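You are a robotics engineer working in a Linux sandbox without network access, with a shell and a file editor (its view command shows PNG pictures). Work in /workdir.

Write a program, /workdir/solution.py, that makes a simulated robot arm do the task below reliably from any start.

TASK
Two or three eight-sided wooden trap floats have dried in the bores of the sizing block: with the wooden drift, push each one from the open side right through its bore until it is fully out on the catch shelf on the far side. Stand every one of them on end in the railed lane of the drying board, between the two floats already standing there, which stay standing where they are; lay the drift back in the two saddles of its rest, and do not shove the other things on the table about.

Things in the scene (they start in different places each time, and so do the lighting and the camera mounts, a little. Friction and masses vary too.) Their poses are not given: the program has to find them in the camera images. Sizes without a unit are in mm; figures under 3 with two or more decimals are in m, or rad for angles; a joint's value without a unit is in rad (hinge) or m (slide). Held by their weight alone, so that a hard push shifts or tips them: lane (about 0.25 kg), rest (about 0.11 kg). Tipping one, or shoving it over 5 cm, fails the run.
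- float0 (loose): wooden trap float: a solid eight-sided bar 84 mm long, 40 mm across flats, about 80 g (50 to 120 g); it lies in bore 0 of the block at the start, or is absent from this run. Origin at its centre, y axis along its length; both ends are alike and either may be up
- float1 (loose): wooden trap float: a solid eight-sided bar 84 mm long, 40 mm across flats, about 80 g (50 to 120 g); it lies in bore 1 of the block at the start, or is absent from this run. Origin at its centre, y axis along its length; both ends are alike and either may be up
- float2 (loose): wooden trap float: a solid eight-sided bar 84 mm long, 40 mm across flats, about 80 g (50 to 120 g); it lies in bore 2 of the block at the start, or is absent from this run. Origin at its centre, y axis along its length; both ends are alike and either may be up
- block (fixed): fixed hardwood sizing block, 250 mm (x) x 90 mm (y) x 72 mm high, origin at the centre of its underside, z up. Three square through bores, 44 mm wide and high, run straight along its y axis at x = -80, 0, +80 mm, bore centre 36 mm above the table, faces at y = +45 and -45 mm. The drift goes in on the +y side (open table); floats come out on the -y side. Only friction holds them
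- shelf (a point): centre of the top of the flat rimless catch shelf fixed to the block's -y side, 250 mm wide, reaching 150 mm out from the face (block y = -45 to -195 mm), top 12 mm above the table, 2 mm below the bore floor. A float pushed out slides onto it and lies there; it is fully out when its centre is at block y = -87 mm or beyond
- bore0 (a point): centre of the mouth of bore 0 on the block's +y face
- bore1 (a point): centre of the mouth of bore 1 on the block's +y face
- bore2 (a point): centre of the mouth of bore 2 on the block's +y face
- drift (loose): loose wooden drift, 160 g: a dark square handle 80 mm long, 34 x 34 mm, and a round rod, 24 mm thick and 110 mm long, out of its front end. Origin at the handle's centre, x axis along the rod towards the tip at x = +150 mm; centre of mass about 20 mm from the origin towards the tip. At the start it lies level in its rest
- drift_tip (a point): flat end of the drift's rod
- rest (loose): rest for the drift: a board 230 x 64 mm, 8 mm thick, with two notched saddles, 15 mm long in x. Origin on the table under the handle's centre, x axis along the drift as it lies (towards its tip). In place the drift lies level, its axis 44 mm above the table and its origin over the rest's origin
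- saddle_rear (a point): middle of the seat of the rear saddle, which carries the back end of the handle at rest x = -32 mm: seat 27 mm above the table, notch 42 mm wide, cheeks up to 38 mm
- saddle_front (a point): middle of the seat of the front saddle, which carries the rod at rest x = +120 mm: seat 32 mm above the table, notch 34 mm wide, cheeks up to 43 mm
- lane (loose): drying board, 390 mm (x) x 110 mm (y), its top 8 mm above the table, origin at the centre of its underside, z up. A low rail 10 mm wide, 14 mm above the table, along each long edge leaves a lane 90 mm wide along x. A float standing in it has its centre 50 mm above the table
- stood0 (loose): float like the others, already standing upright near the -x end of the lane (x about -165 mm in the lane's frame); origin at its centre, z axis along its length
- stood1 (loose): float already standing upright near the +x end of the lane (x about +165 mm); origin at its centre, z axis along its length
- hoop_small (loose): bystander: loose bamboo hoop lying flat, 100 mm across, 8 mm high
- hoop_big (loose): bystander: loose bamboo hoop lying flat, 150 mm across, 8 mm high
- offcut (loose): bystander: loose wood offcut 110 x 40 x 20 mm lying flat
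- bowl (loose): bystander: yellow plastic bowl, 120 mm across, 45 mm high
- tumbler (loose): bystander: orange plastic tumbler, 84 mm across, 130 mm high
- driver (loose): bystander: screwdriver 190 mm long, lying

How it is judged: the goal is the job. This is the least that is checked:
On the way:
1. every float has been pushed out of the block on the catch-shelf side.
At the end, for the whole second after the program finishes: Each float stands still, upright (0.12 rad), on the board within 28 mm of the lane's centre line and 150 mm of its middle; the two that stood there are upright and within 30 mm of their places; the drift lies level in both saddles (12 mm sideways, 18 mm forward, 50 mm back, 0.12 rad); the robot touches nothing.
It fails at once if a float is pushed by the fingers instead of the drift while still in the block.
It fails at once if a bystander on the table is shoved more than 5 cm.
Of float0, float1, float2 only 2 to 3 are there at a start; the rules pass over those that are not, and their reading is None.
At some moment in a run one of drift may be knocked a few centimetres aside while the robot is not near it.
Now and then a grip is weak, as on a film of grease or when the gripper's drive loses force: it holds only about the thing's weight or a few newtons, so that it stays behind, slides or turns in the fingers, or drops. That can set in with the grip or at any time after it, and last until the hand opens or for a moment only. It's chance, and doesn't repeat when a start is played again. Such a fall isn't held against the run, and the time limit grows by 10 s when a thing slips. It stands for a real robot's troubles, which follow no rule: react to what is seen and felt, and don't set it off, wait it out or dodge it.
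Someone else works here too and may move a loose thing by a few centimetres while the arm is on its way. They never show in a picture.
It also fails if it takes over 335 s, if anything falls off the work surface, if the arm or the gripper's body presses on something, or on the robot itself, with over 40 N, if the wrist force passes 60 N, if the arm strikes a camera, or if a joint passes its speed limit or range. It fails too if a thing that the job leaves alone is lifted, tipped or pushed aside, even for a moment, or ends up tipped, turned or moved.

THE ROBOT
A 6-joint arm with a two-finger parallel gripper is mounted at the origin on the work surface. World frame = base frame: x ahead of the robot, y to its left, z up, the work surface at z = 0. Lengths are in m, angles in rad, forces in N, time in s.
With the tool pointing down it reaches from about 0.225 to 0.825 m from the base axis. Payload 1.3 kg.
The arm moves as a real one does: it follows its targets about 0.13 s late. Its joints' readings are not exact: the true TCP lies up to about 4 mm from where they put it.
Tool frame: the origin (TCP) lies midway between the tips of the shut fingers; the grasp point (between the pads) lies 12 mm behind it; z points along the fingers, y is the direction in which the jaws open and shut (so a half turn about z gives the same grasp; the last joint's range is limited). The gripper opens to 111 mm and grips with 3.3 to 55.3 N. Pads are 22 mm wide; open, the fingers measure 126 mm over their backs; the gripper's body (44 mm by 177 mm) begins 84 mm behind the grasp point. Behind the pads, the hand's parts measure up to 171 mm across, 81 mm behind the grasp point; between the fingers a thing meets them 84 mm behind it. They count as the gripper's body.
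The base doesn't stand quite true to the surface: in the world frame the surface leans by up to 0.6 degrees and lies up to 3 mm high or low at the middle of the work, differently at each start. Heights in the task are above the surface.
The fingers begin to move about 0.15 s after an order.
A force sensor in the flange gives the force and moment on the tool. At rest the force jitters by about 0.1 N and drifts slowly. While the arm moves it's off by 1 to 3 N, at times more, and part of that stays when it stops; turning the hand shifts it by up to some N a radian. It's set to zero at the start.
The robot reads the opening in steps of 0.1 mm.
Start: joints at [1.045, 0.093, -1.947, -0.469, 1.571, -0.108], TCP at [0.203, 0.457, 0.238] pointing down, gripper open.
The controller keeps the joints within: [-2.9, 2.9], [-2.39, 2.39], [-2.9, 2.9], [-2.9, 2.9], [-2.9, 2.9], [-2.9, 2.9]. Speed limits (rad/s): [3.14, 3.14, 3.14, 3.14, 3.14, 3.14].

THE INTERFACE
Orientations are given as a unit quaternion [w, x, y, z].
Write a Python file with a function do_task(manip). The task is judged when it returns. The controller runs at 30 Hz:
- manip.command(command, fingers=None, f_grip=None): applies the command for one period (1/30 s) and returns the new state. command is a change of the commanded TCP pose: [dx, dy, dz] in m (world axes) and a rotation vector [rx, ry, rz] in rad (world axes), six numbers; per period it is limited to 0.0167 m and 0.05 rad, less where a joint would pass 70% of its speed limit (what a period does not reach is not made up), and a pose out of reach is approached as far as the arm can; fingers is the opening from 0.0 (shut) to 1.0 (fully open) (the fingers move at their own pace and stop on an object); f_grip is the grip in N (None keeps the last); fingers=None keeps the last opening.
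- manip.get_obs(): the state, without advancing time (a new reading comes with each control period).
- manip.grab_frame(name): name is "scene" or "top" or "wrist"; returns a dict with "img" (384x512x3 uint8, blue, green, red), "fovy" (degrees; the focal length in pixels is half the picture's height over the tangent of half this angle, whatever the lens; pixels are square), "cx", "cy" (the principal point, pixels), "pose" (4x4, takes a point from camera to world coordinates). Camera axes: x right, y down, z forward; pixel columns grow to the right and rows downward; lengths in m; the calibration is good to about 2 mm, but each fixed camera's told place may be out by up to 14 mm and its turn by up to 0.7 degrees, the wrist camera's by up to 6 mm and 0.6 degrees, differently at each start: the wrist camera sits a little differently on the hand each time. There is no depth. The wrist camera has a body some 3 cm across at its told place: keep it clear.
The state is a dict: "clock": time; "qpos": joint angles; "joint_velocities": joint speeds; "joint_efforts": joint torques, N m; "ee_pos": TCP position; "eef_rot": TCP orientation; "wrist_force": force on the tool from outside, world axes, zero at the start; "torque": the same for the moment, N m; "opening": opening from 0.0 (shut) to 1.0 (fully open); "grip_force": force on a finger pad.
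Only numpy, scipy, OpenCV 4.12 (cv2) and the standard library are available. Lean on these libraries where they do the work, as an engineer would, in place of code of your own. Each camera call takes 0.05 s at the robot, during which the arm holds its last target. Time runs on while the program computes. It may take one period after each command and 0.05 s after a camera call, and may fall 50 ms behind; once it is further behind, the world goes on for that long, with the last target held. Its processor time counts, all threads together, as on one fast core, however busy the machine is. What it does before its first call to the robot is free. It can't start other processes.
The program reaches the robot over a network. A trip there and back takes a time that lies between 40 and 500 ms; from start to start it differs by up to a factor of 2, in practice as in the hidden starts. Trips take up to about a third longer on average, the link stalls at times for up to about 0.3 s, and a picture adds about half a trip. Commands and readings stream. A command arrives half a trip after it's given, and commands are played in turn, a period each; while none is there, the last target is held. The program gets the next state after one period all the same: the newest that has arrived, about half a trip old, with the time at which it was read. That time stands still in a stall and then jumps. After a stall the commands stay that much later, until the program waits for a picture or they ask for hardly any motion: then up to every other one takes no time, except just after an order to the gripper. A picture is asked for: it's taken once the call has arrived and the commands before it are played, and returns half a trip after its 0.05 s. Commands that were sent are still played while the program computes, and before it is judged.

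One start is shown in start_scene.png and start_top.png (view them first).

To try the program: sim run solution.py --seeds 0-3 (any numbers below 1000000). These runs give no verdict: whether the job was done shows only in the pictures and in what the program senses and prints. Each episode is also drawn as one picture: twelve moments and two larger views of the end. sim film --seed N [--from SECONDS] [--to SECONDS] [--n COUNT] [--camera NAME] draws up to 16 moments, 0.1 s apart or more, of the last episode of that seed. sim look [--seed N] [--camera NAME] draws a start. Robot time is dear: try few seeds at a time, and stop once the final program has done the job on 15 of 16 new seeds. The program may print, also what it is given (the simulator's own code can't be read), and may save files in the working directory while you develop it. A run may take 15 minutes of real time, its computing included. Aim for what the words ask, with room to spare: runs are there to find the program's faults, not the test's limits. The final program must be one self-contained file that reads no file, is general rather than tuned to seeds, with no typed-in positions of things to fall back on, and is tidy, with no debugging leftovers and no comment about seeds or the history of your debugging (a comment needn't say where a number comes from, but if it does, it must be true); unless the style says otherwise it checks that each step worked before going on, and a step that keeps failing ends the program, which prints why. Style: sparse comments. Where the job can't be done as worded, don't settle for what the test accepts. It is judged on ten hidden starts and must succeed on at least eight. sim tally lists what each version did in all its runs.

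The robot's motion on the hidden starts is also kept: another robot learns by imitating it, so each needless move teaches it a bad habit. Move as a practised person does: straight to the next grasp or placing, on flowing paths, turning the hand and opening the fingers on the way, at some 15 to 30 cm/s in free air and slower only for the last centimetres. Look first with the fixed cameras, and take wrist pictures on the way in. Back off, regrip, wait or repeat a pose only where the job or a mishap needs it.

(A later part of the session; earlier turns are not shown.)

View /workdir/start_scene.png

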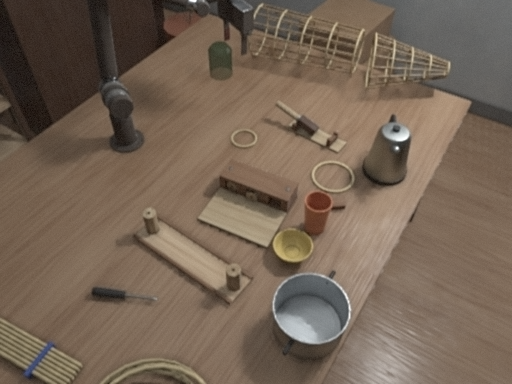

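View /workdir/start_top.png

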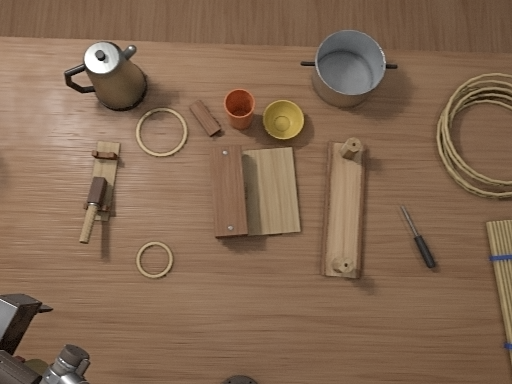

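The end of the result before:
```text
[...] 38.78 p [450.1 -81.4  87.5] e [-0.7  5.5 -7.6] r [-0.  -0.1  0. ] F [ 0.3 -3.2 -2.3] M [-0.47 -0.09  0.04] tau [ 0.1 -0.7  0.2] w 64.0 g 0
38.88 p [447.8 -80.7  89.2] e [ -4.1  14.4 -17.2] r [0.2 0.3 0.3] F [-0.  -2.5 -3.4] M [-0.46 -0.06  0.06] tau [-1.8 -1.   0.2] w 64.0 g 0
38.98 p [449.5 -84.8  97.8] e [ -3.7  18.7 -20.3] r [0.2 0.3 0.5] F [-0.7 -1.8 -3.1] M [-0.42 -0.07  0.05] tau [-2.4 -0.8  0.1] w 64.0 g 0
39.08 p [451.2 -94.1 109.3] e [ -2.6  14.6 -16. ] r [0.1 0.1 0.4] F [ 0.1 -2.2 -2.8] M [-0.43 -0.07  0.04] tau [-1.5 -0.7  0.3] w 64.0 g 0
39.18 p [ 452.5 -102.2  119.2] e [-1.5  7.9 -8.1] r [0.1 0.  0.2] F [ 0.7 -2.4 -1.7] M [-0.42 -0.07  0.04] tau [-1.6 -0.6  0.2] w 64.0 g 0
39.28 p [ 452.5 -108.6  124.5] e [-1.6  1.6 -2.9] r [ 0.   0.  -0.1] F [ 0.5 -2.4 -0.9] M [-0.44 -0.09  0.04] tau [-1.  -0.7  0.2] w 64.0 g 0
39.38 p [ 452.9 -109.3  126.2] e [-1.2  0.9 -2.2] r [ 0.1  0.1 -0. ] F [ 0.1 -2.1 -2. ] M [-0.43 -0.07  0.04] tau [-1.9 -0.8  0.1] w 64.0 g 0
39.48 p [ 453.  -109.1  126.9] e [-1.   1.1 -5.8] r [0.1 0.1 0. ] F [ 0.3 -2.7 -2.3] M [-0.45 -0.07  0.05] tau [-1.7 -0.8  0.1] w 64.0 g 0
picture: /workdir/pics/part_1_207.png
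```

```bash
cd /workdir && export OMP_NUM_THREADS=1 OPENBLAS_NUM_THREADS=1 && python3 trace.py 207 7.1 7.5 1;  python3 trace.py 207 18.3 20.3 3; cat > z2.py <<'E'
from show import *
log,fr,ev=loadrun(207); out=[]
for i,j in ((5,6),(8,9)):
    st=[e for e in ev if e[1]=='drift' and e[2][-1]==j][-1][5]; w=world(fr,st)
    print(apply(w.relative('drift','block'),[DRIFT_TIP,0,0]), inv(w.local['drift'])[:3,3], w.local['block'][:3,3],w.local['hand'][:3,3])
    a=cv2.resize(fr[j][1]['img'][120:380,150:310],None,fx=3,fy=3,interpolation=cv2.INTER_CUBIC)
    b=draw(w,Picture(*fr[i]),fr[i][1]['img'],names=['drift','block'],z=10,crop=(110,188,245,305)); 
    c=cv2.resize(fr[i][1]['img'][110:188,245:305],None,fx=10,fy=10,interpolation=cv2.INTER_CUBIC)
    out.append(np.hstack([a,b,c]))
cv2.imwrite('m.png',np.vstack(out))
E
python3 z2.py
```

View /workdir/m.png

View /workdir/pics/part_1_207.png

```text
7.10 p [550.5 379.3  46.6] e [  1.8   4.9 -21.4] r [-1.   1.4 -5.4] F [-1.4 -0.9 -2. ] M [-0.05 -0.24  0.04] tau [ 1.4 -1.  -0.1] w 33.8 g 45
7.13 p [551.3 379.3  52.6] e [  5.2   7.4 -15.9] r [-1.   1.4 -7. ] F [-1.6 -1.3 -1.5] M [-0.05 -0.25  0.05] tau [ 1.6 -0.9 -0. ] w 33.8 g 45
7.17 p [551.9 379.   58. ] e [  8.5   9.7 -10.6] r [-1.1  1.3 -8.5] F [-1.8 -0.9 -1.5] M [-0.08 -0.2   0.04] tau [ 1.8 -1.1 -0. ] w 33.8 g 45
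7.20 p [552.6 378.6  62.8] e [12.1 12.2 -5.7] r [-1.1  1.2 -9.9] F [-0.2  0.  -1.7] M [ 0.02 -0.37  0.01] tau [ 1.6 -1.6 -0.1] w 33.8 g 45
7.23 p [551.8 377.1  66.6] e [14.2 13.7 -1.6] r [ -1.1   1.2 -11.1] F [-0.9 -0.9 -1.7] M [-0.03 -0.24  0.03] tau [ 1.8 -2.5  0. ] w 33.9 g 20
7.27 p [550.  375.   68.7] e [15.4 14.5  0.8] r [ -1.2   1.3 -11.8] F [ 0.5 -2.2 -1.2] M [-0.06 -0.22  0.05] tau [ 1.8 -2.7 -0. ] w 33.9 g 14
7.30 p [547.6 372.7  69.4] e [15.9 15.1  1.8] r [ -1.3   1.4 -12.4] F [-0.1 -0.7 -1.1] M [-0.01 -0.2   0.01] tau [ 1.8 -2.8  0. ] w 33.9 g 12
7.33 p [544.7 369.9  69.3] e [16.  15.1  1.9] r [ -1.4   1.4 -12.6] F [-1.  -1.6 -0.4] M [-0.07 -0.19  0.03] tau [ 1.6 -2.8 -0. ] w 33.8 g 45
7.37 p [541.4 367.1  68.8] e [15.7 15.2  1.7] r [ -1.4   1.6 -12.8] F [-0.9 -1.2 -1.7] M [-0.02 -0.22  0.04] tau [ 1.6 -3.1 -0. ] w 33.8 g 45
7.40 p [538.3 364.3  68.4] e [15.4 15.3  1.5] r [ -1.5   1.7 -13. ] F [ 0.9 -1.4 -3.4] M [-0.04 -0.21  0.04] tau [ 1.7 -3.2  0. ] w 33.8 g 45
7.43 p [535.3 361.4  68.1] e [15.5 15.4  1.6] r [ -1.5   1.7 -13. ] F [ 0.8 -1.4 -0.8] M [-0.03 -0.19  0.03] tau [ 1.6 -3.2 -0.1] w 33.8 g 45
7.47 p [532.4 358.8  68. ] e [15.5 15.7  1.7] r [ -1.4   1.7 -13. ] F [-0.4 -1.8 -2.8] M [-0.01 -0.18  0.03] tau [ 1.5 -3.2 -0.2] w 33.8 g 45
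7.50 p [529.6 356.   67.9] e [15.6 15.8  1.8] r [ -1.4   1.7 -12.9] F [-1.  -1.5 -3.5] M [-0.01 -0.2   0.02] tau [ 1.6 -3.1 -0.1] w 33.8 g 45
18.33 p [448.4 276.   29.5] e [0.1 0.1 0.6] r [ 0.1 -0.  -0.1] F [ 0.   0.4 -2.3] M [0.03 0.   0.  ] tau [ 1.6 -3.5 -0.2] w 33.8 g 45
18.43 p [448.2 276.1  29.3] e [-0.1  0.9  0.4] r [ 0.1 -0.  -0. ] F [-0.1  0.4 -2.6] M [ 0.03  0.   -0.01] tau [ 1.6 -3.3 -0.1] w 33.8 g 45
18.53 p [448.1 276.   29.1] e [-0.5  5.   0.7] r [ 0. -0. -0.] F [-0.1  0.7 -2.8] M [ 0.04 -0.   -0.02] tau [ 0.3 -3.4 -0.2] w 33.8 g 45
18.63 p [447.2 275.5  28.6] e [-1.7 12.2  0.7] r [0.  0.  0.3] F [-0.3  1.1 -2.2] M [ 0.05  0.   -0.01] tau [-2.1 -3.3 -0.1] w 33.8 g 45
18.73 p [446.6 270.2  26.9] e [-2.4 15.2 -0.8] r [-0.   0.1  0.3] F [ 0.2  1.1 -2.1] M [ 0.06  0.02 -0.01] tau [-2.  -3.4 -0.2] w 33.8 g 45
18.83 p [446.7 261.4  24.6] e [-2.4 14.4 -3.1] r [-0.2  0.3  0.2] F [ 0.2  0.3 -2.5] M [0.04 0.   0.  ] tau [-1.8 -3.4 -0.2] w 33.8 g 45
18.93 p [446.7 252.3  23.6] e [-2.5 13.3 -4.1] r [-0.2  0.4  0.1] F [-0.2  0.8 -2.4] M [ 0.04  0.01 -0.01] tau [-1.6 -3.6 -0.1] w 33.8 g 45
19.03 p [448.  244.1  25.2] e [-1.3 13.1 -2.6] r [-0.1  0.2  0. ] F [ 0.8  1.  -3. ] M [ 0.05 -0.02 -0.02] tau [-1.7 -3.4 -0.2] w 33.8 g 45
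19.13 p [448.6 235.9  26.3] e [-0.8 13.1 -1.5] r [-0.1  0.1  0. ] F [-0.3 -0.1 -2.8] M [ 0.04  0.01 -0.01] tau [-1.8 -3.4 -0. ] w 33.8 g 45
19.23 p [449.  228.2  27.1] e [-0.5 14.3 -0.7] r [0.1 0.1 0. ] F [ 0.8  1.3 -2.7] M [ 0.15 -0.01  0.01] tau [-1.8 -3.4 -0.3] w 33.8 g 45
19.33 p [449.2 219.5  27.5] e [-0.4 16.1 -0.3] r [0. 0. 0.] F [-0.3  0.8 -2.3] M [ 0.08  0.   -0.01] tau [-2.  -3.4 -0.2] w 33.8 g 45
19.43 p [449.3 210.1  27.8] e [-0.4 17.7 -0. ] r [0. 0. 0.] F [-0.1  0.9 -2. ] M [ 0.1   0.01 -0.01] tau [-1.9 -3.4 -0.3] w 33.8 g 45
19.53 p [449.5 199.3  27.9] e [-0.3 18.2  0.1] r [ 0. -0.  0.] F [-0.9  0.9 -1.8] M [ 0.07  0.02 -0.01] tau [-1.9 -3.4 -0.3] w 33.8 g 45
19.63 p [449.7 188.2  28. ] e [-0.2 18.2  0.1] r [ 0. -0. -0.] F [-0.6  0.1 -1.7] M [0.07 0.02 0.  ] tau [-1.9 -3.5 -0.2] w 33.8 g 45
19.73 p [449.9 176.9  28. ] e [-0.2 18.2  0.1] r [ 0. -0. -0.] F [ 0.3  2.1 -2.3] M [ 0.1   0.   -0.02] tau [-1.8 -3.5 -0.2] w 33.8 g 45
19.83 p [450.  165.7  28. ] e [-0.3 18.1  0.1] r [ 0. -0. -0.] F [-0.6  1.1 -3.2] M [ 0.1   0.01 -0.01] tau [-1.9 -3.4 -0.3] w 33.8 g 45
19.93 p [450.1 154.5  28. ] e [-0.2 16.1  0.1] r [ 0. -0. -0.] F [-0.2  0.6 -2. ] M [ 0.06 -0.   -0.  ] tau [-1.7 -3.4 -0.2] w 33.8 g 45
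20.03 p [450.3 144.   28. ] e [-0.1 10.4  0.1] r [-0. -0. -0.] F [-0.1  1.3 -2.2] M [ 0.03  0.   -0.  ] tau [-1.6 -3.3 -0.1] w 33.8 g 45
20.13 p [450.6 135.7  28. ] e [0.2 3.1 0.1] r [-0.  -0.  -0.2] F [ 0.   1.3 -2.1] M [ 0.06  0.   -0.01] tau [-1.5 -3.4 -0. ] w 33.8 g 45
[-0.0774  0.0924  0.0389] [ 0.0098 -0.0002 -0.0101] [0.5307 0.0476 0.    ] [-0.0003  0.0007  0.0003]
[-0.0799  0.0847  0.0394] [ 0.0055 -0.0002 -0.0096] [0.5315 0.0471 0.    ] [ 0.0001 -0.0001  0.0002]
```

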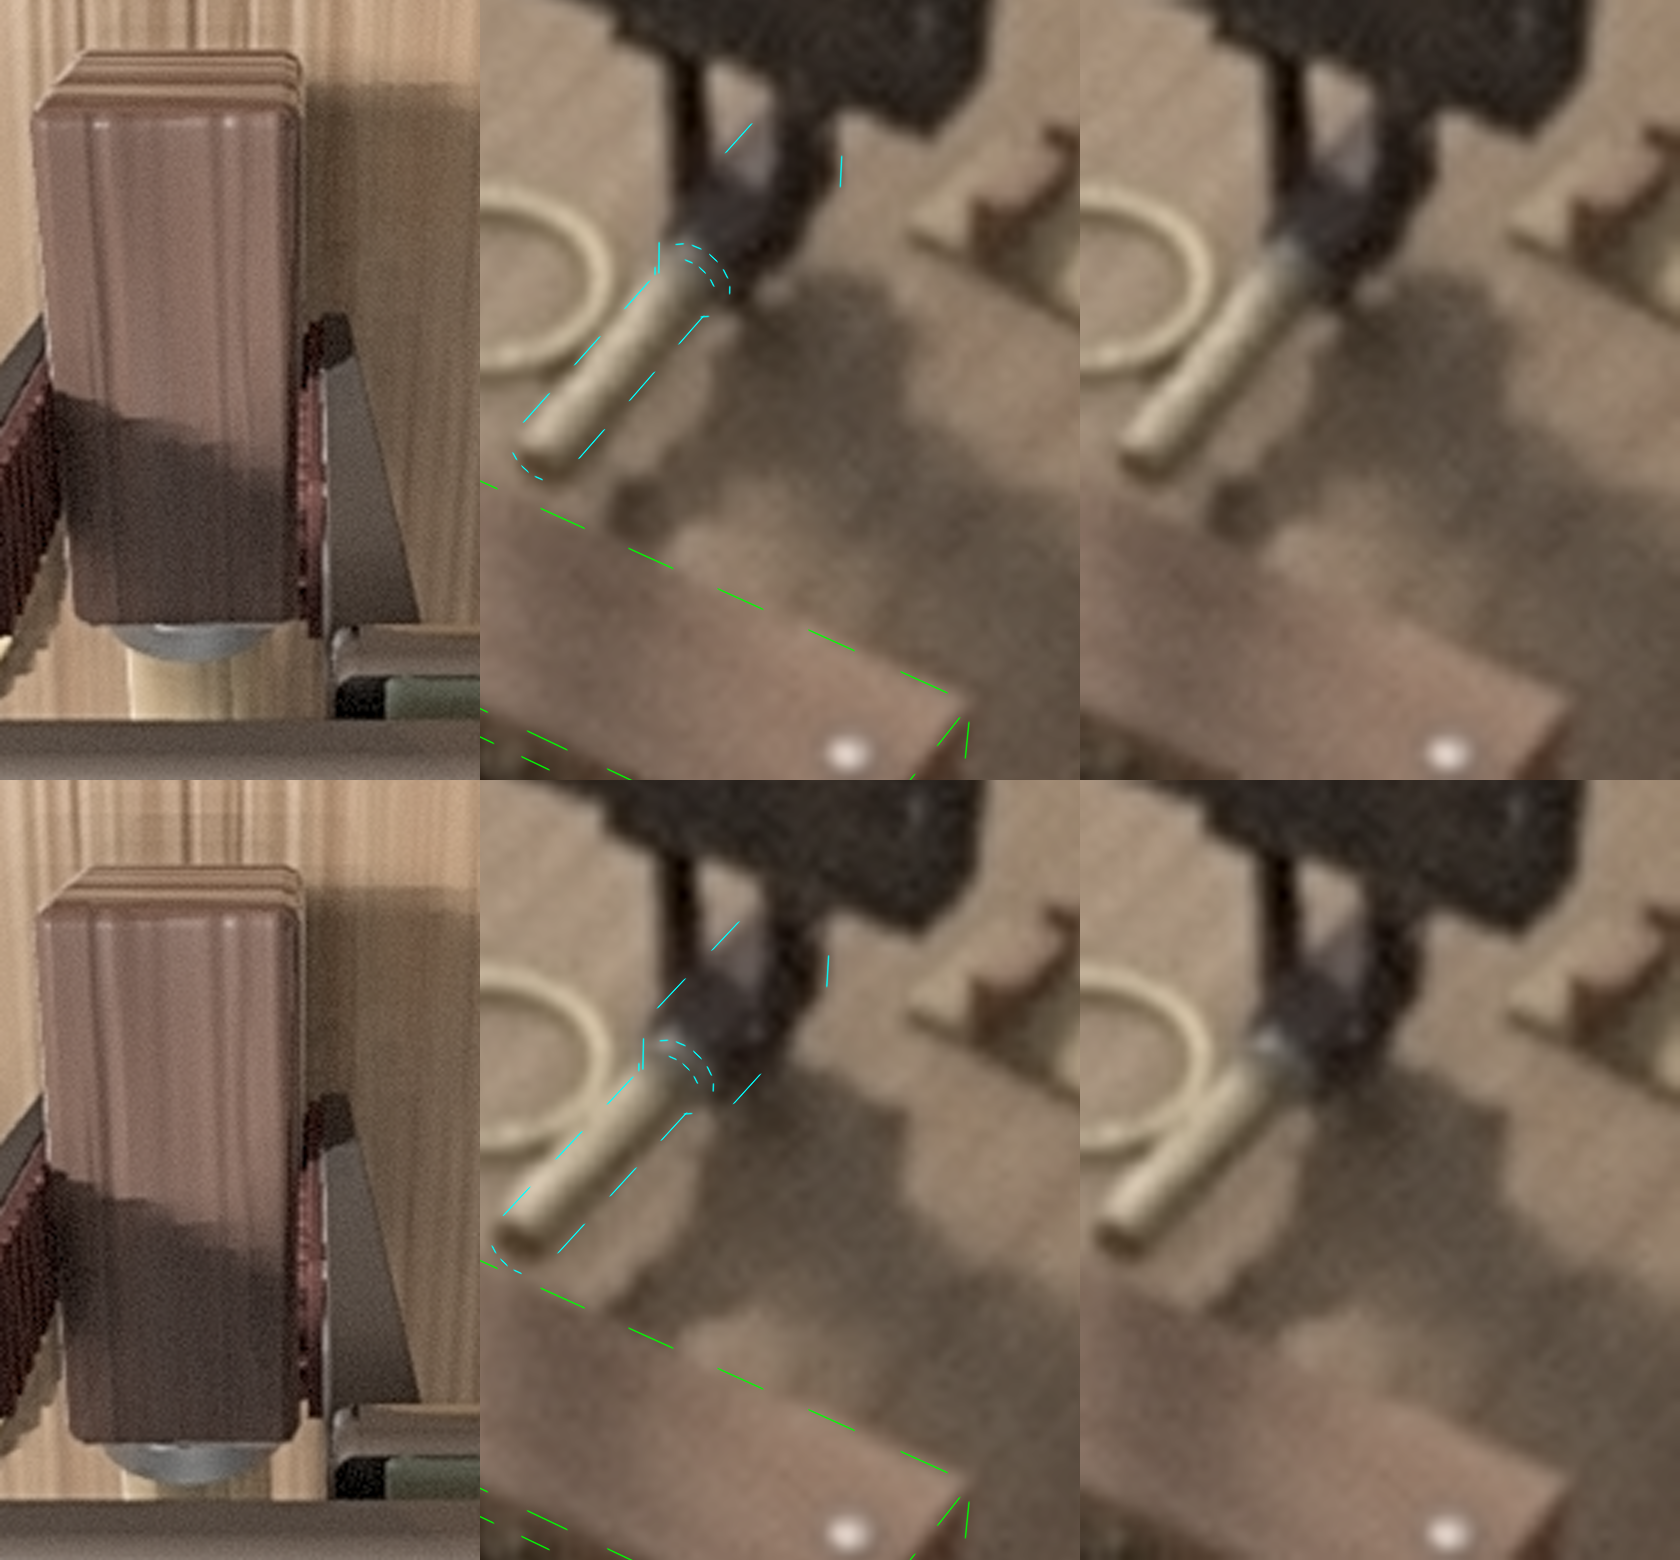

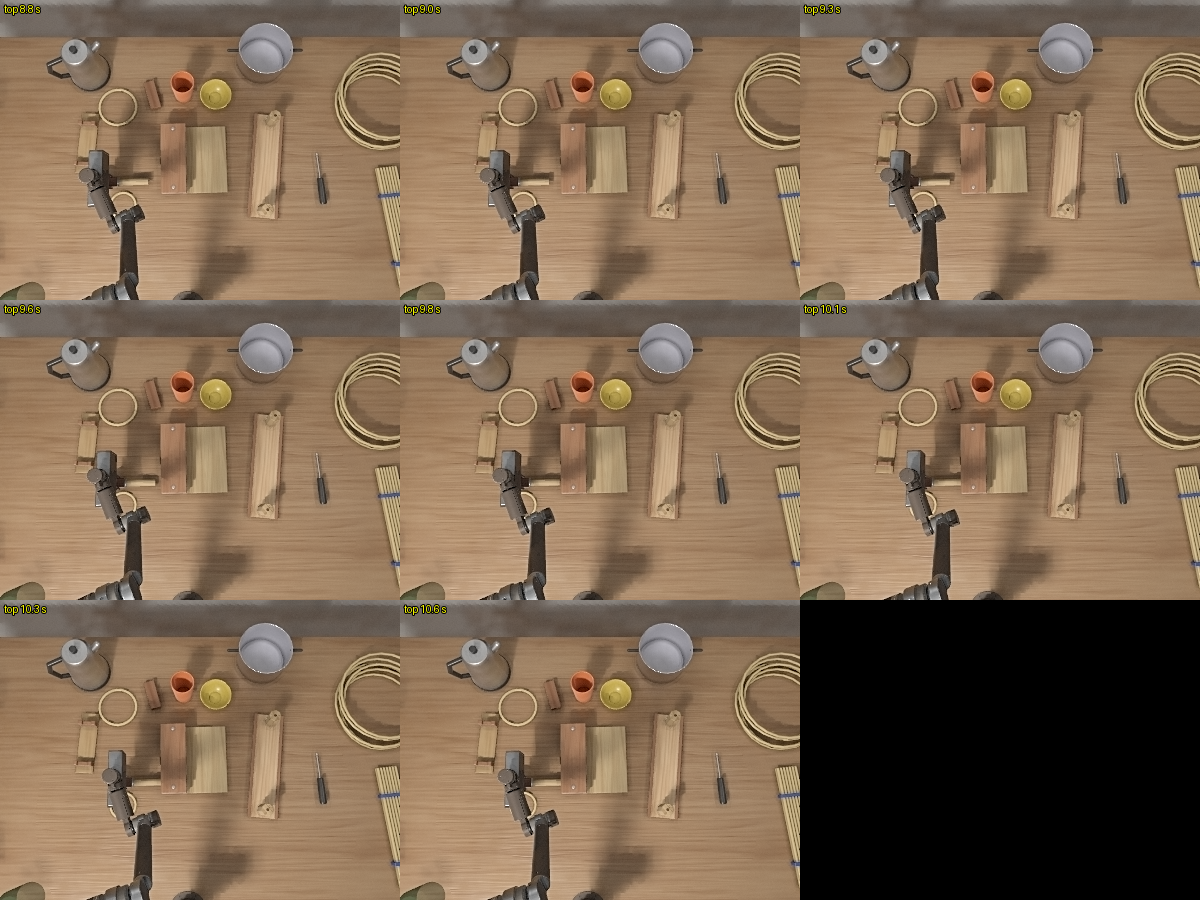

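```bash
cd /workdir && export OMP_NUM_THREADS=1 OPENBLAS_NUM_THREADS=1 && for s in 204 205 206; do python3 show.py $s | grep "'s'), (.*'w')" | grep -v "rest\|lane\|stood" | cut -c1-170; done; cat > e5.py <<'E'
from ed import sub
sub('c','''        for name in taken:
            self.exclude(name)

    def exclude(self, name):
        corners = apply(self.world.relative(name, "table"), self.world.shape[name].edges[:, :2].reshape(-1, 3))
        cells = ((corners - self.grid[0, 0])[:, :2] / self.cell).astype(np.int32)
        cv2.fillConvexPoly(self.free, cv2.convexHull(cells), 0)
''','''        for name in taken:
            self.exclude(world.footprint(name))

    def exclude(self, points, margin=.013):
        outline = (points[:, None] + ring(margin, 8, 2, 0)).reshape(-1, 3)
        cells = ((outline - self.grid[0, 0])[:, :2] / self.cell).astype(np.int32)
        cv2.fillConvexPoly(self.free, cv2.convexHull(cells), 0)
''')
sub('b','''    def hand_moved(self''','''    def footprint(self, name):
        return apply(self.relative(name, "table"), self.shape[name].edges[:, :2].reshape(-1, 3))

    def hand_moved(self''')
sub('e','overhead.exclude("lane")','overhead.exclude(world.footprint("lane"))')
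s=open('src/e_task.py').read()
a=s.index('    def unclaimed'); b=s.index('    def track(self')
s=s[:a]+s[b:]
a=s.index('    def find(self'); b=s.index('    def inspect_bores')
s=s[:a]+'''    def find(self, name):
        """Search for a thing that has been dropped or knocked away: from above, then with the arm out of the way."""
        world = self.world
        near, shape = world.relative(name, "table")[:3, 3], world.shape[name]
        world.forget(name)
        bearing, radius = heading(near), np.clip(np.linalg.norm(near[:2]), .33, .62)
        above = at(yaw=bearing) @ at(radius, 0, .2, yaw=heading(self.arm.goal[:3, 1]) + np.pi / 2 - bearing) @ DOWN @ at(-.05)
        left, right = (at(yaw=bearing + aside) @ at(.36, 0, .22, yaw=50 * DEG) @ DOWN for aside in (.5, -.7))
        for view, cameras, least in ((above, ["wrist"], .56), (left, FIXED, .42), (right, FIXED, .35)):
            if self.joints(view) is None:
                continue
            legs = self.lift(.12)
            self.move(*legs, *self.route(view, .15, legs[-1][0]))
            pictures = self.look(*cameras)
            if shape is FLOAT:
                overhead = Overhead(world, pictures, near[:2], (.33, .33), .003, self.first, self.other_floats(name))
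                postures = [at(z=FLOAT_RADIUS), at(z=FLOAT_RADIUS + SHELF_TOP), at(z=FLOAT_HALF + BOARD_TOP) @ UPRIGHT]
                yaws = np.arange(0, 180, 7.5)
            else:
                overhead = Overhead(world, pictures, near[:2], (.42, .42), .004, taken=["lane"])
                postures = [at(z=.02), at(z=.04), at(z=.036, pitch=-15 * DEG)] if shape is DRIFT else [at()]
                yaws = np.arange(0, 360, 6)
            if view is not above:
                for spot in self.searched:
                    overhead.exclude(spot[None])
            guesses = overhead.search(shape, postures, yaws * DEG, 10, .02)
            if world.choose(name, shape, guesses, ON_TABLE if shape is REST else TUMBLED, pictures, least):
                if view is not above:
                    self.searched.append(world.local[name][:3, 3])
                return
        raise Failure(f"cannot find {name} after it was lost")

'''+s[b:]
open('src/e_task.py','w').write(s)
sub('e','self.floats, self.bores = [], {}','''self.floats, self.bores = [], {}
        self.picked_at = None
        self.searched = []    # places the fixed cameras have already suggested for a lost thing''')
sub('e','(size + .07,) * 2, cell)','(size + .07,) * 2, cell, taken=self.other_floats(name))')
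sub('e','for guess in self.unclaimed(name, guesses)]','for guess in guesses]')
sub('e','''        T = inv(grasp) @ world.pose(name)
''','''        self.picked_at = world.relative(name, "table")
        T = inv(grasp) @ world.pose(name)
''')
s=open('src/e_task.py').read()
a=s.index('        set_down = False\n'); b=s.index('    # -------- the drift')
s=s[:a]+'''        world = self.world
        if self.arm.width > GRIPPING:
            hand = self.hand_for(name, spot)
            if hand[2, 2] > -.5 or self.clearance(hand, OPENING, name) < .002:
                hand = at(*spot[:3, 3], yaw=heading(self.arm.goal[:3, 1]) + np.pi / 2) @ DOWN
            above = shifted(hand, .04 * Z)
            legs = self.lift(above[2, 3] + .02)
            if self.move(*legs, *self.route(above, above[2, 3] + .02, legs[-1][0]), holding=GRIPPING):
                self.lower(hand, GRIPPING)
        set_down = self.arm.width > GRIPPING
        self.let_go(name, OPENING, TUMBLED)
        if set_down:
            self.move((self.arm.goal @ at(z=-.05), BRISK))
        elif np.linalg.norm((world.local[name] - self.picked_at)[:2, 3]) < .06:
            world.put(name, "table", self.picked_at, TUMBLED)
        else:
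            self.find(name)
        return trouble

'''+s[b:]
s=s.replace('self.arm.width > .015','self.arm.width > GRIPPING').replace('holding=.015','holding=GRIPPING')
open('src/e_task.py','w').write(s)
sub('e','OPENING, NARROW = .064, .056','OPENING, NARROW, GRIPPING = .064, .056, .015')
sub('e','BORE_HEIGHT + MM, -np.pi / 2','BORE_HEIGHT + .003, -np.pi / 2')
sub('e','''20 * abs(x - .007) + 60''','''25 * abs(x - DRIFT.balance) + 60''')
sub('e','product(np.arange(-2, 3) * .009 + .007, (.009, .002)','product(np.arange(-2, 5) * .0065, (.009, .002)')
sub('e','return grasp @ at(-.03, 0, -.115)','return grasp @ at(-.022, 0, -.115)')
sub('e','-.02 < x < .03 and','-.02 < x < .032 and')
sub('e','''        return (world.choose(name, world.shape[name], near, doubt, pictures, .42, "hand", keep=.09)''','''        keep, self.arm.grip_failed = .001 if self.arm.grip_failed else .06, False
        return (world.choose(name, world.shape[name], near, doubt, pictures, .42, "hand", keep)''')
sub('d','''in world axes

''','''in world axes
        self.grip, self.grip_failed = 0., False

''')
sub('d','''        self.target = T

    def wait(self, seconds):
        for _ in range(round(seconds * RATE)):
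            self.step(self.target)
''','''        self.target = T
        self.grip_failed |= self.obs["grip_force"] < self.grip / 2
''')
sub('d','''                break
        return self.width''','''                break
        self.grip, self.grip_failed = force or 0., False
        return self.width''')
E
python3 e5.py; cat > t10.py <<'E'
from show import *
import time
s,i,name=int(sys.argv[1]),[int(k) for k in sys.argv[2].split(',')],sys.argv[3]
log,fr,ev=loadrun(s); pre=[e for e in ev if e[1]==name and i[-1] in e[2]][0][6]
j=Job.__new__(Job); w=j.world=world(fr,pre); w.shape[name]=SH(name); j.searched=[]; j.first={fr[k][0]:Picture(*fr[k]) for k in (0,1)}
j.arm=type('A',(),{'goal':w.tcp})(); j.move=lambda *a,**k:True
class E(Exception): pass
def look(*c):
    if (c[0]=='wrist')!=(fr[i[0]][0]=='wrist'): return [Picture(*fr[2 if c[0]=='wrist' else 0])]
    return [Picture(*fr[k]) for k in i]
j.look=look
f=World.fit
def fit(w,n,p,*a,**k):
    q=f(w,n,p,*a,**k); T=w.relative(n,'block'); print(p[0].camera,'%.2f %.2f'%(q,q+.4*w.tone(n,p)),(T[:3,3]*1e3).round(),T[:3,0].round(2)); return q
World.fit=fit; t=time.time(); j.find(name); print(time.time()-t,w.relative(name,'block')[:3,3])
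E
python3 t10.py 207 20 float0; python3 t10.py 207 21,22 float0 | grep -v wrist
```

```text
9.0 drift [(5, 's'), (6, 'w')] 0.51/0.17 0.47/0.18 0.43/0.20 0.44/0.15 0.47/0.21 0.52/0.16 0.45/0.13  d=[ 0.1 -0.2 -1.4] r=[ 0.1 -0.1  0.1] hand [ 0.1 -0.2  0.2] tz 0.2
17.6 drift [(9, 's'), (10, 'w')] 0.62/0.32 0.62/0.32 0.62/0.31 0.51/0.30 0.47/0.34 0.61/0.31 0.64/0.31  d=[-0.6 -0.2 -0.2] r=[ 0.1  0.3 -0. ] hand [-0.3  0.8  1.3] tz 1.0
20.7 drift [(11, 's'), (12, 'w')] 0.60/0.85 0.60/0.85 0.53/0.85 0.31/0.42 0.60/0.85  d=[ 1.9 -0.3 -0.2] r=[ 0.2  0.2 -0.2] hand [-0.4  0.7  1.1] tz 0.8
27.0 float0 [(14, 's'), (15, 'w')] 0.59/0.23 0.48/0.24 0.59/0.23 0.44/0.23 0.56/0.23 0.59/0.23 0.61/0.23  d=[-1.2  0.   1.1] r=[ 0.1 -0.  -0.2] hand [ 1.7  0.5 -0.4] tz 1
35.4 float2 [(18, 's'), (19, 'w')] 0.48/0.26 0.45/0.25 0.47/0.26 0.43/0.22 0.41/0.25 0.45/0.22 0.44/0.16  d=[-0.4 -0.6  0.4] r=[ 0.5 -0.1  0.3] hand [ 1.6  0.3 -1.1] tz 1
35.6 float0 [(18, 's'), (19, 'w')] 0.54/0.30 0.54/0.30 0.15/-0.00 0.15/-0.03  d=[-0.3  0.1 -0.4] r=[-1.3  0.3  0.2] hand [ 0.8  0.2 -0.2] tz 1.1
9.2 drift [(5, 's'), (6, 'w')] 0.55/0.31 0.55/0.32 0.48/0.27 0.53/0.33 0.48/0.33 0.53/0.31 0.48/0.25  d=[ 0.2 -0.4 -1.8] r=[-0.3 -0.2  0.1] hand [ 0.2  0.  -0.7] tz -0.0
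20.6 drift [(10, 's'), (11, 'w')] 0.64/0.33 0.55/0.33 0.60/0.33 0.44/0.36 0.47/0.38 0.60/0.33 0.40/0.19  d=[-0.8  0.1  0.4] r=[-0.1  0.2  0.1] hand [-0.2  0.2 -0.6] tz 0.
24.0 drift [(12, 's'), (13, 'w')] 0.61/0.74 0.61/0.75 0.52/0.78 0.52/0.76 0.61/0.74  d=[-0.2  0.9 -0.1] r=[ 0.4  0.2 -0.1] hand [-0.  -0.2 -0.3] tz 0.1
30.4 float0 [(15, 's'), (16, 'w')] 0.47/0.22 0.47/0.22 0.46/0.22 0.35/0.06 0.44/0.22 0.47/0.21 0.44/0.20  d=[-0.6 -0.3  0.9] r=[ 0.4 -0.   0.1] hand [-0.2  0.2 -0.3] tz -
39.1 float1 [(19, 's'), (20, 'w')] 0.54/0.20 0.54/0.20 0.54/0.20 0.41/0.19 0.50/0.21 0.54/0.20 0.47/0.20  d=[-1.2  0.   1.2] r=[-0.3 -0.1  0.1] hand [-0.2  0.4 -0.5] tz -
39.3 float0 [(19, 's'), (20, 'w')] 0.51/0.32 0.51/0.43 0.25/0.07 0.26/-0.12  d=[-0.9 -1.3 -0. ] r=[42.7 -0.2 -0.1] hand [-2.9  0.9  0.5] tz -0.5
47.8 float2 [(23, 's'), (24, 'w')] 0.53/0.24 0.51/0.24 0.51/0.24 0.41/0.21 0.51/0.24 0.50/0.24 0.42/0.24  d=[-1.3  0.2  0.2] r=[-0.3  0.2  0. ] hand [ 0.5  0.3 -0.6] tz -
48.0 float1 [(23, 's'), (24, 'w')] 0.53/0.38 0.53/0.38 0.22/0.01 0.26/-0.09  d=[-0.7 -0.2  0.7] r=[-0.8  0.1 -0.2] hand [-1.9  0.4  0.7] tz -0.4
9.6 drift [(5, 's'), (6, 'w')] 0.50/-0.09 0.46/-0.07 0.47/-0.11 0.39/-0.00 0.40/0.03 0.49/-0.10 0.43/-0.12  d=[ 0.3 -0.3 -1.3] r=[ 0.1 -0.   0.1] hand [ 0.2 -0.9 -0.6] tz
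20.9 drift [(10, 's'), (11, 'w')] 0.52/0.26 0.38/0.27 0.48/0.26 0.48/0.29 0.50/0.29 0.39/0.13 0.44/0.20  d=[-0.3  0.1  0.8] r=[ 0.2 -0.   0. ] hand [ 0.7  2.3 -1.4] tz -2
24.0 drift [(12, 's'), (13, 'w')] 0.53/0.51 0.47/0.53 0.32/0.24 0.43/0.33 0.52/0.50 0.52/0.51  d=[-0.5  0.3 -0. ] r=[ 0.   0.1 -0.2] hand [ 0.5  2.3 -0.1] tz -2.0
30.6 float0 [(15, 's'), (16, 'w')] 0.59/0.21 0.58/0.21 0.59/0.21 0.41/0.20 0.54/0.21 0.57/0.21 0.58/0.21  d=[-0.8  0.1  1.1] r=[ 0.1 -0.1 -0.2] hand [ 1.9  0.7 -1.2] tz -
39.4 float1 [(19, 's'), (20, 'w')] 0.49/0.23 0.42/0.22 0.50/0.23 0.37/0.21 0.48/0.23 0.50/0.22 0.47/0.20  d=[-0.9 -0.2  0.8] r=[ 0.2 -0.2  0.2] hand [ 1.2  0.7 -1.6] tz -
39.6 float0 [(19, 's'), (20, 'w')] 0.57/0.26 0.56/0.27 0.19/0.01 0.11/0.06  d=[-0.5 -0.5 -1.3] r=[-1.   0.4  0.1] hand [ 0.   0.3 -1.5] tz -2.8
48.0 float2 [(23, 's'), (24, 'w')] 0.54/0.23 0.38/0.20 0.52/0.22 0.39/0.21 0.51/0.24 0.38/0.19 0.52/0.22  d=[-0.2 -0.1  1.6] r=[-0.  -0.2  0.5] hand [ 1.4  0.4 -1.2] tz -
48.3 float1 [(23, 's'), (24, 'w')] 0.51/0.35 0.51/0.33 0.24/0.04 0.21/0.06  d=[-0.1  0.7 -0.5] r=[3.2 0.1 0.3] hand [ 0.3  0.2 -1.2] tz -2.8
wrist 0.52 0.66 [ -88. -103.   23.] [0.02 0.99 0.11]
wrist 0.46 0.60 [-102. -102.   15.] [0.03 0.99 0.1 ]
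wrist 0.41 0.51 [-102. -108.   28.] [0.03 0.99 0.1 ]
wrist 0.53 0.65 [ -87. -105.   27.] [0.01 1.   0.06]
wrist 0.27 0.27 [  40. -107.   35.] [ 0.02  1.   -0.  ]
wrist 0.30 0.32 [-158.  -73.   35.] [0.07 1.   0.07]
wrist 0.32 0.47 [-100. -106.   36.] [-0.1   0.99  0.08]
wrist 0.34 0.28 [ 56. -55.  33.] [ 0.99 -0.06  0.14]
wrist 0.30 0.44 [-47. -94.  45.] [0.05 0.03 1.  ]
wrist 0.47 0.47 [-59. -25.  20.] [1.   0.01 0.02]
wrist 0.49 0.61 [ -86. -107.   32.] [0.01 1.   0.  ]
wrist 0.36 0.55 [-100. -106.   32.] [ 0.02  1.   -0.  ]
0.5195419788360596 [-0.086 -0.107  0.032]
top 0.33 0.44 [-104. -109.   34.] [-0.16  0.99 -0.  ]
top 0.38 0.52 [ -94. -105.   32.] [0.08 1.   0.04]
top 0.35 0.25 [  41. -112.   33.] [-0.06  1.   -0.01]
top 0.30 0.36 [  19. -181.   23.] [-0.97  0.23 -0.01]
top 0.30 0.26 [ -67. -150.   52.] [-0.05 -0.08  1.  ]
top 0.31 0.39 [ -68. -179.   21.] [-0.98  0.21 -0.  ]
top 0.28 0.32 [ -67. -107.   47.] [0.04 0.04 1.  ]
top 0.24 0.30 [ -31. -184.   20.] [ 1.   -0.05 -0.04]
top 0.33 0.41 [ -99. -177.   24.] [-0.87  0.5  -0.  ]
top 0.30 0.38 [  -7. -176.   19.] [-0.89  0.46  0.  ]
top 0.34 0.45 [-104. -109.   32.] [-0.18  0.98  0.  ]
top 0.38 0.53 [ -92. -106.   32.] [0.13 0.99 0.  ]
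top 0.38 0.45 [ -84. -179.   32.] [-1.    0.09  0.  ]
top 0.30 0.37 [ -97. -180.   32.] [-0.88  0.48  0.  ]
top 0.25 0.31 [ -12. -180.   32.] [-0.9   0.44  0.  ]
1.1483955383300781 [-0.092  -0.1061  0.0321]
```

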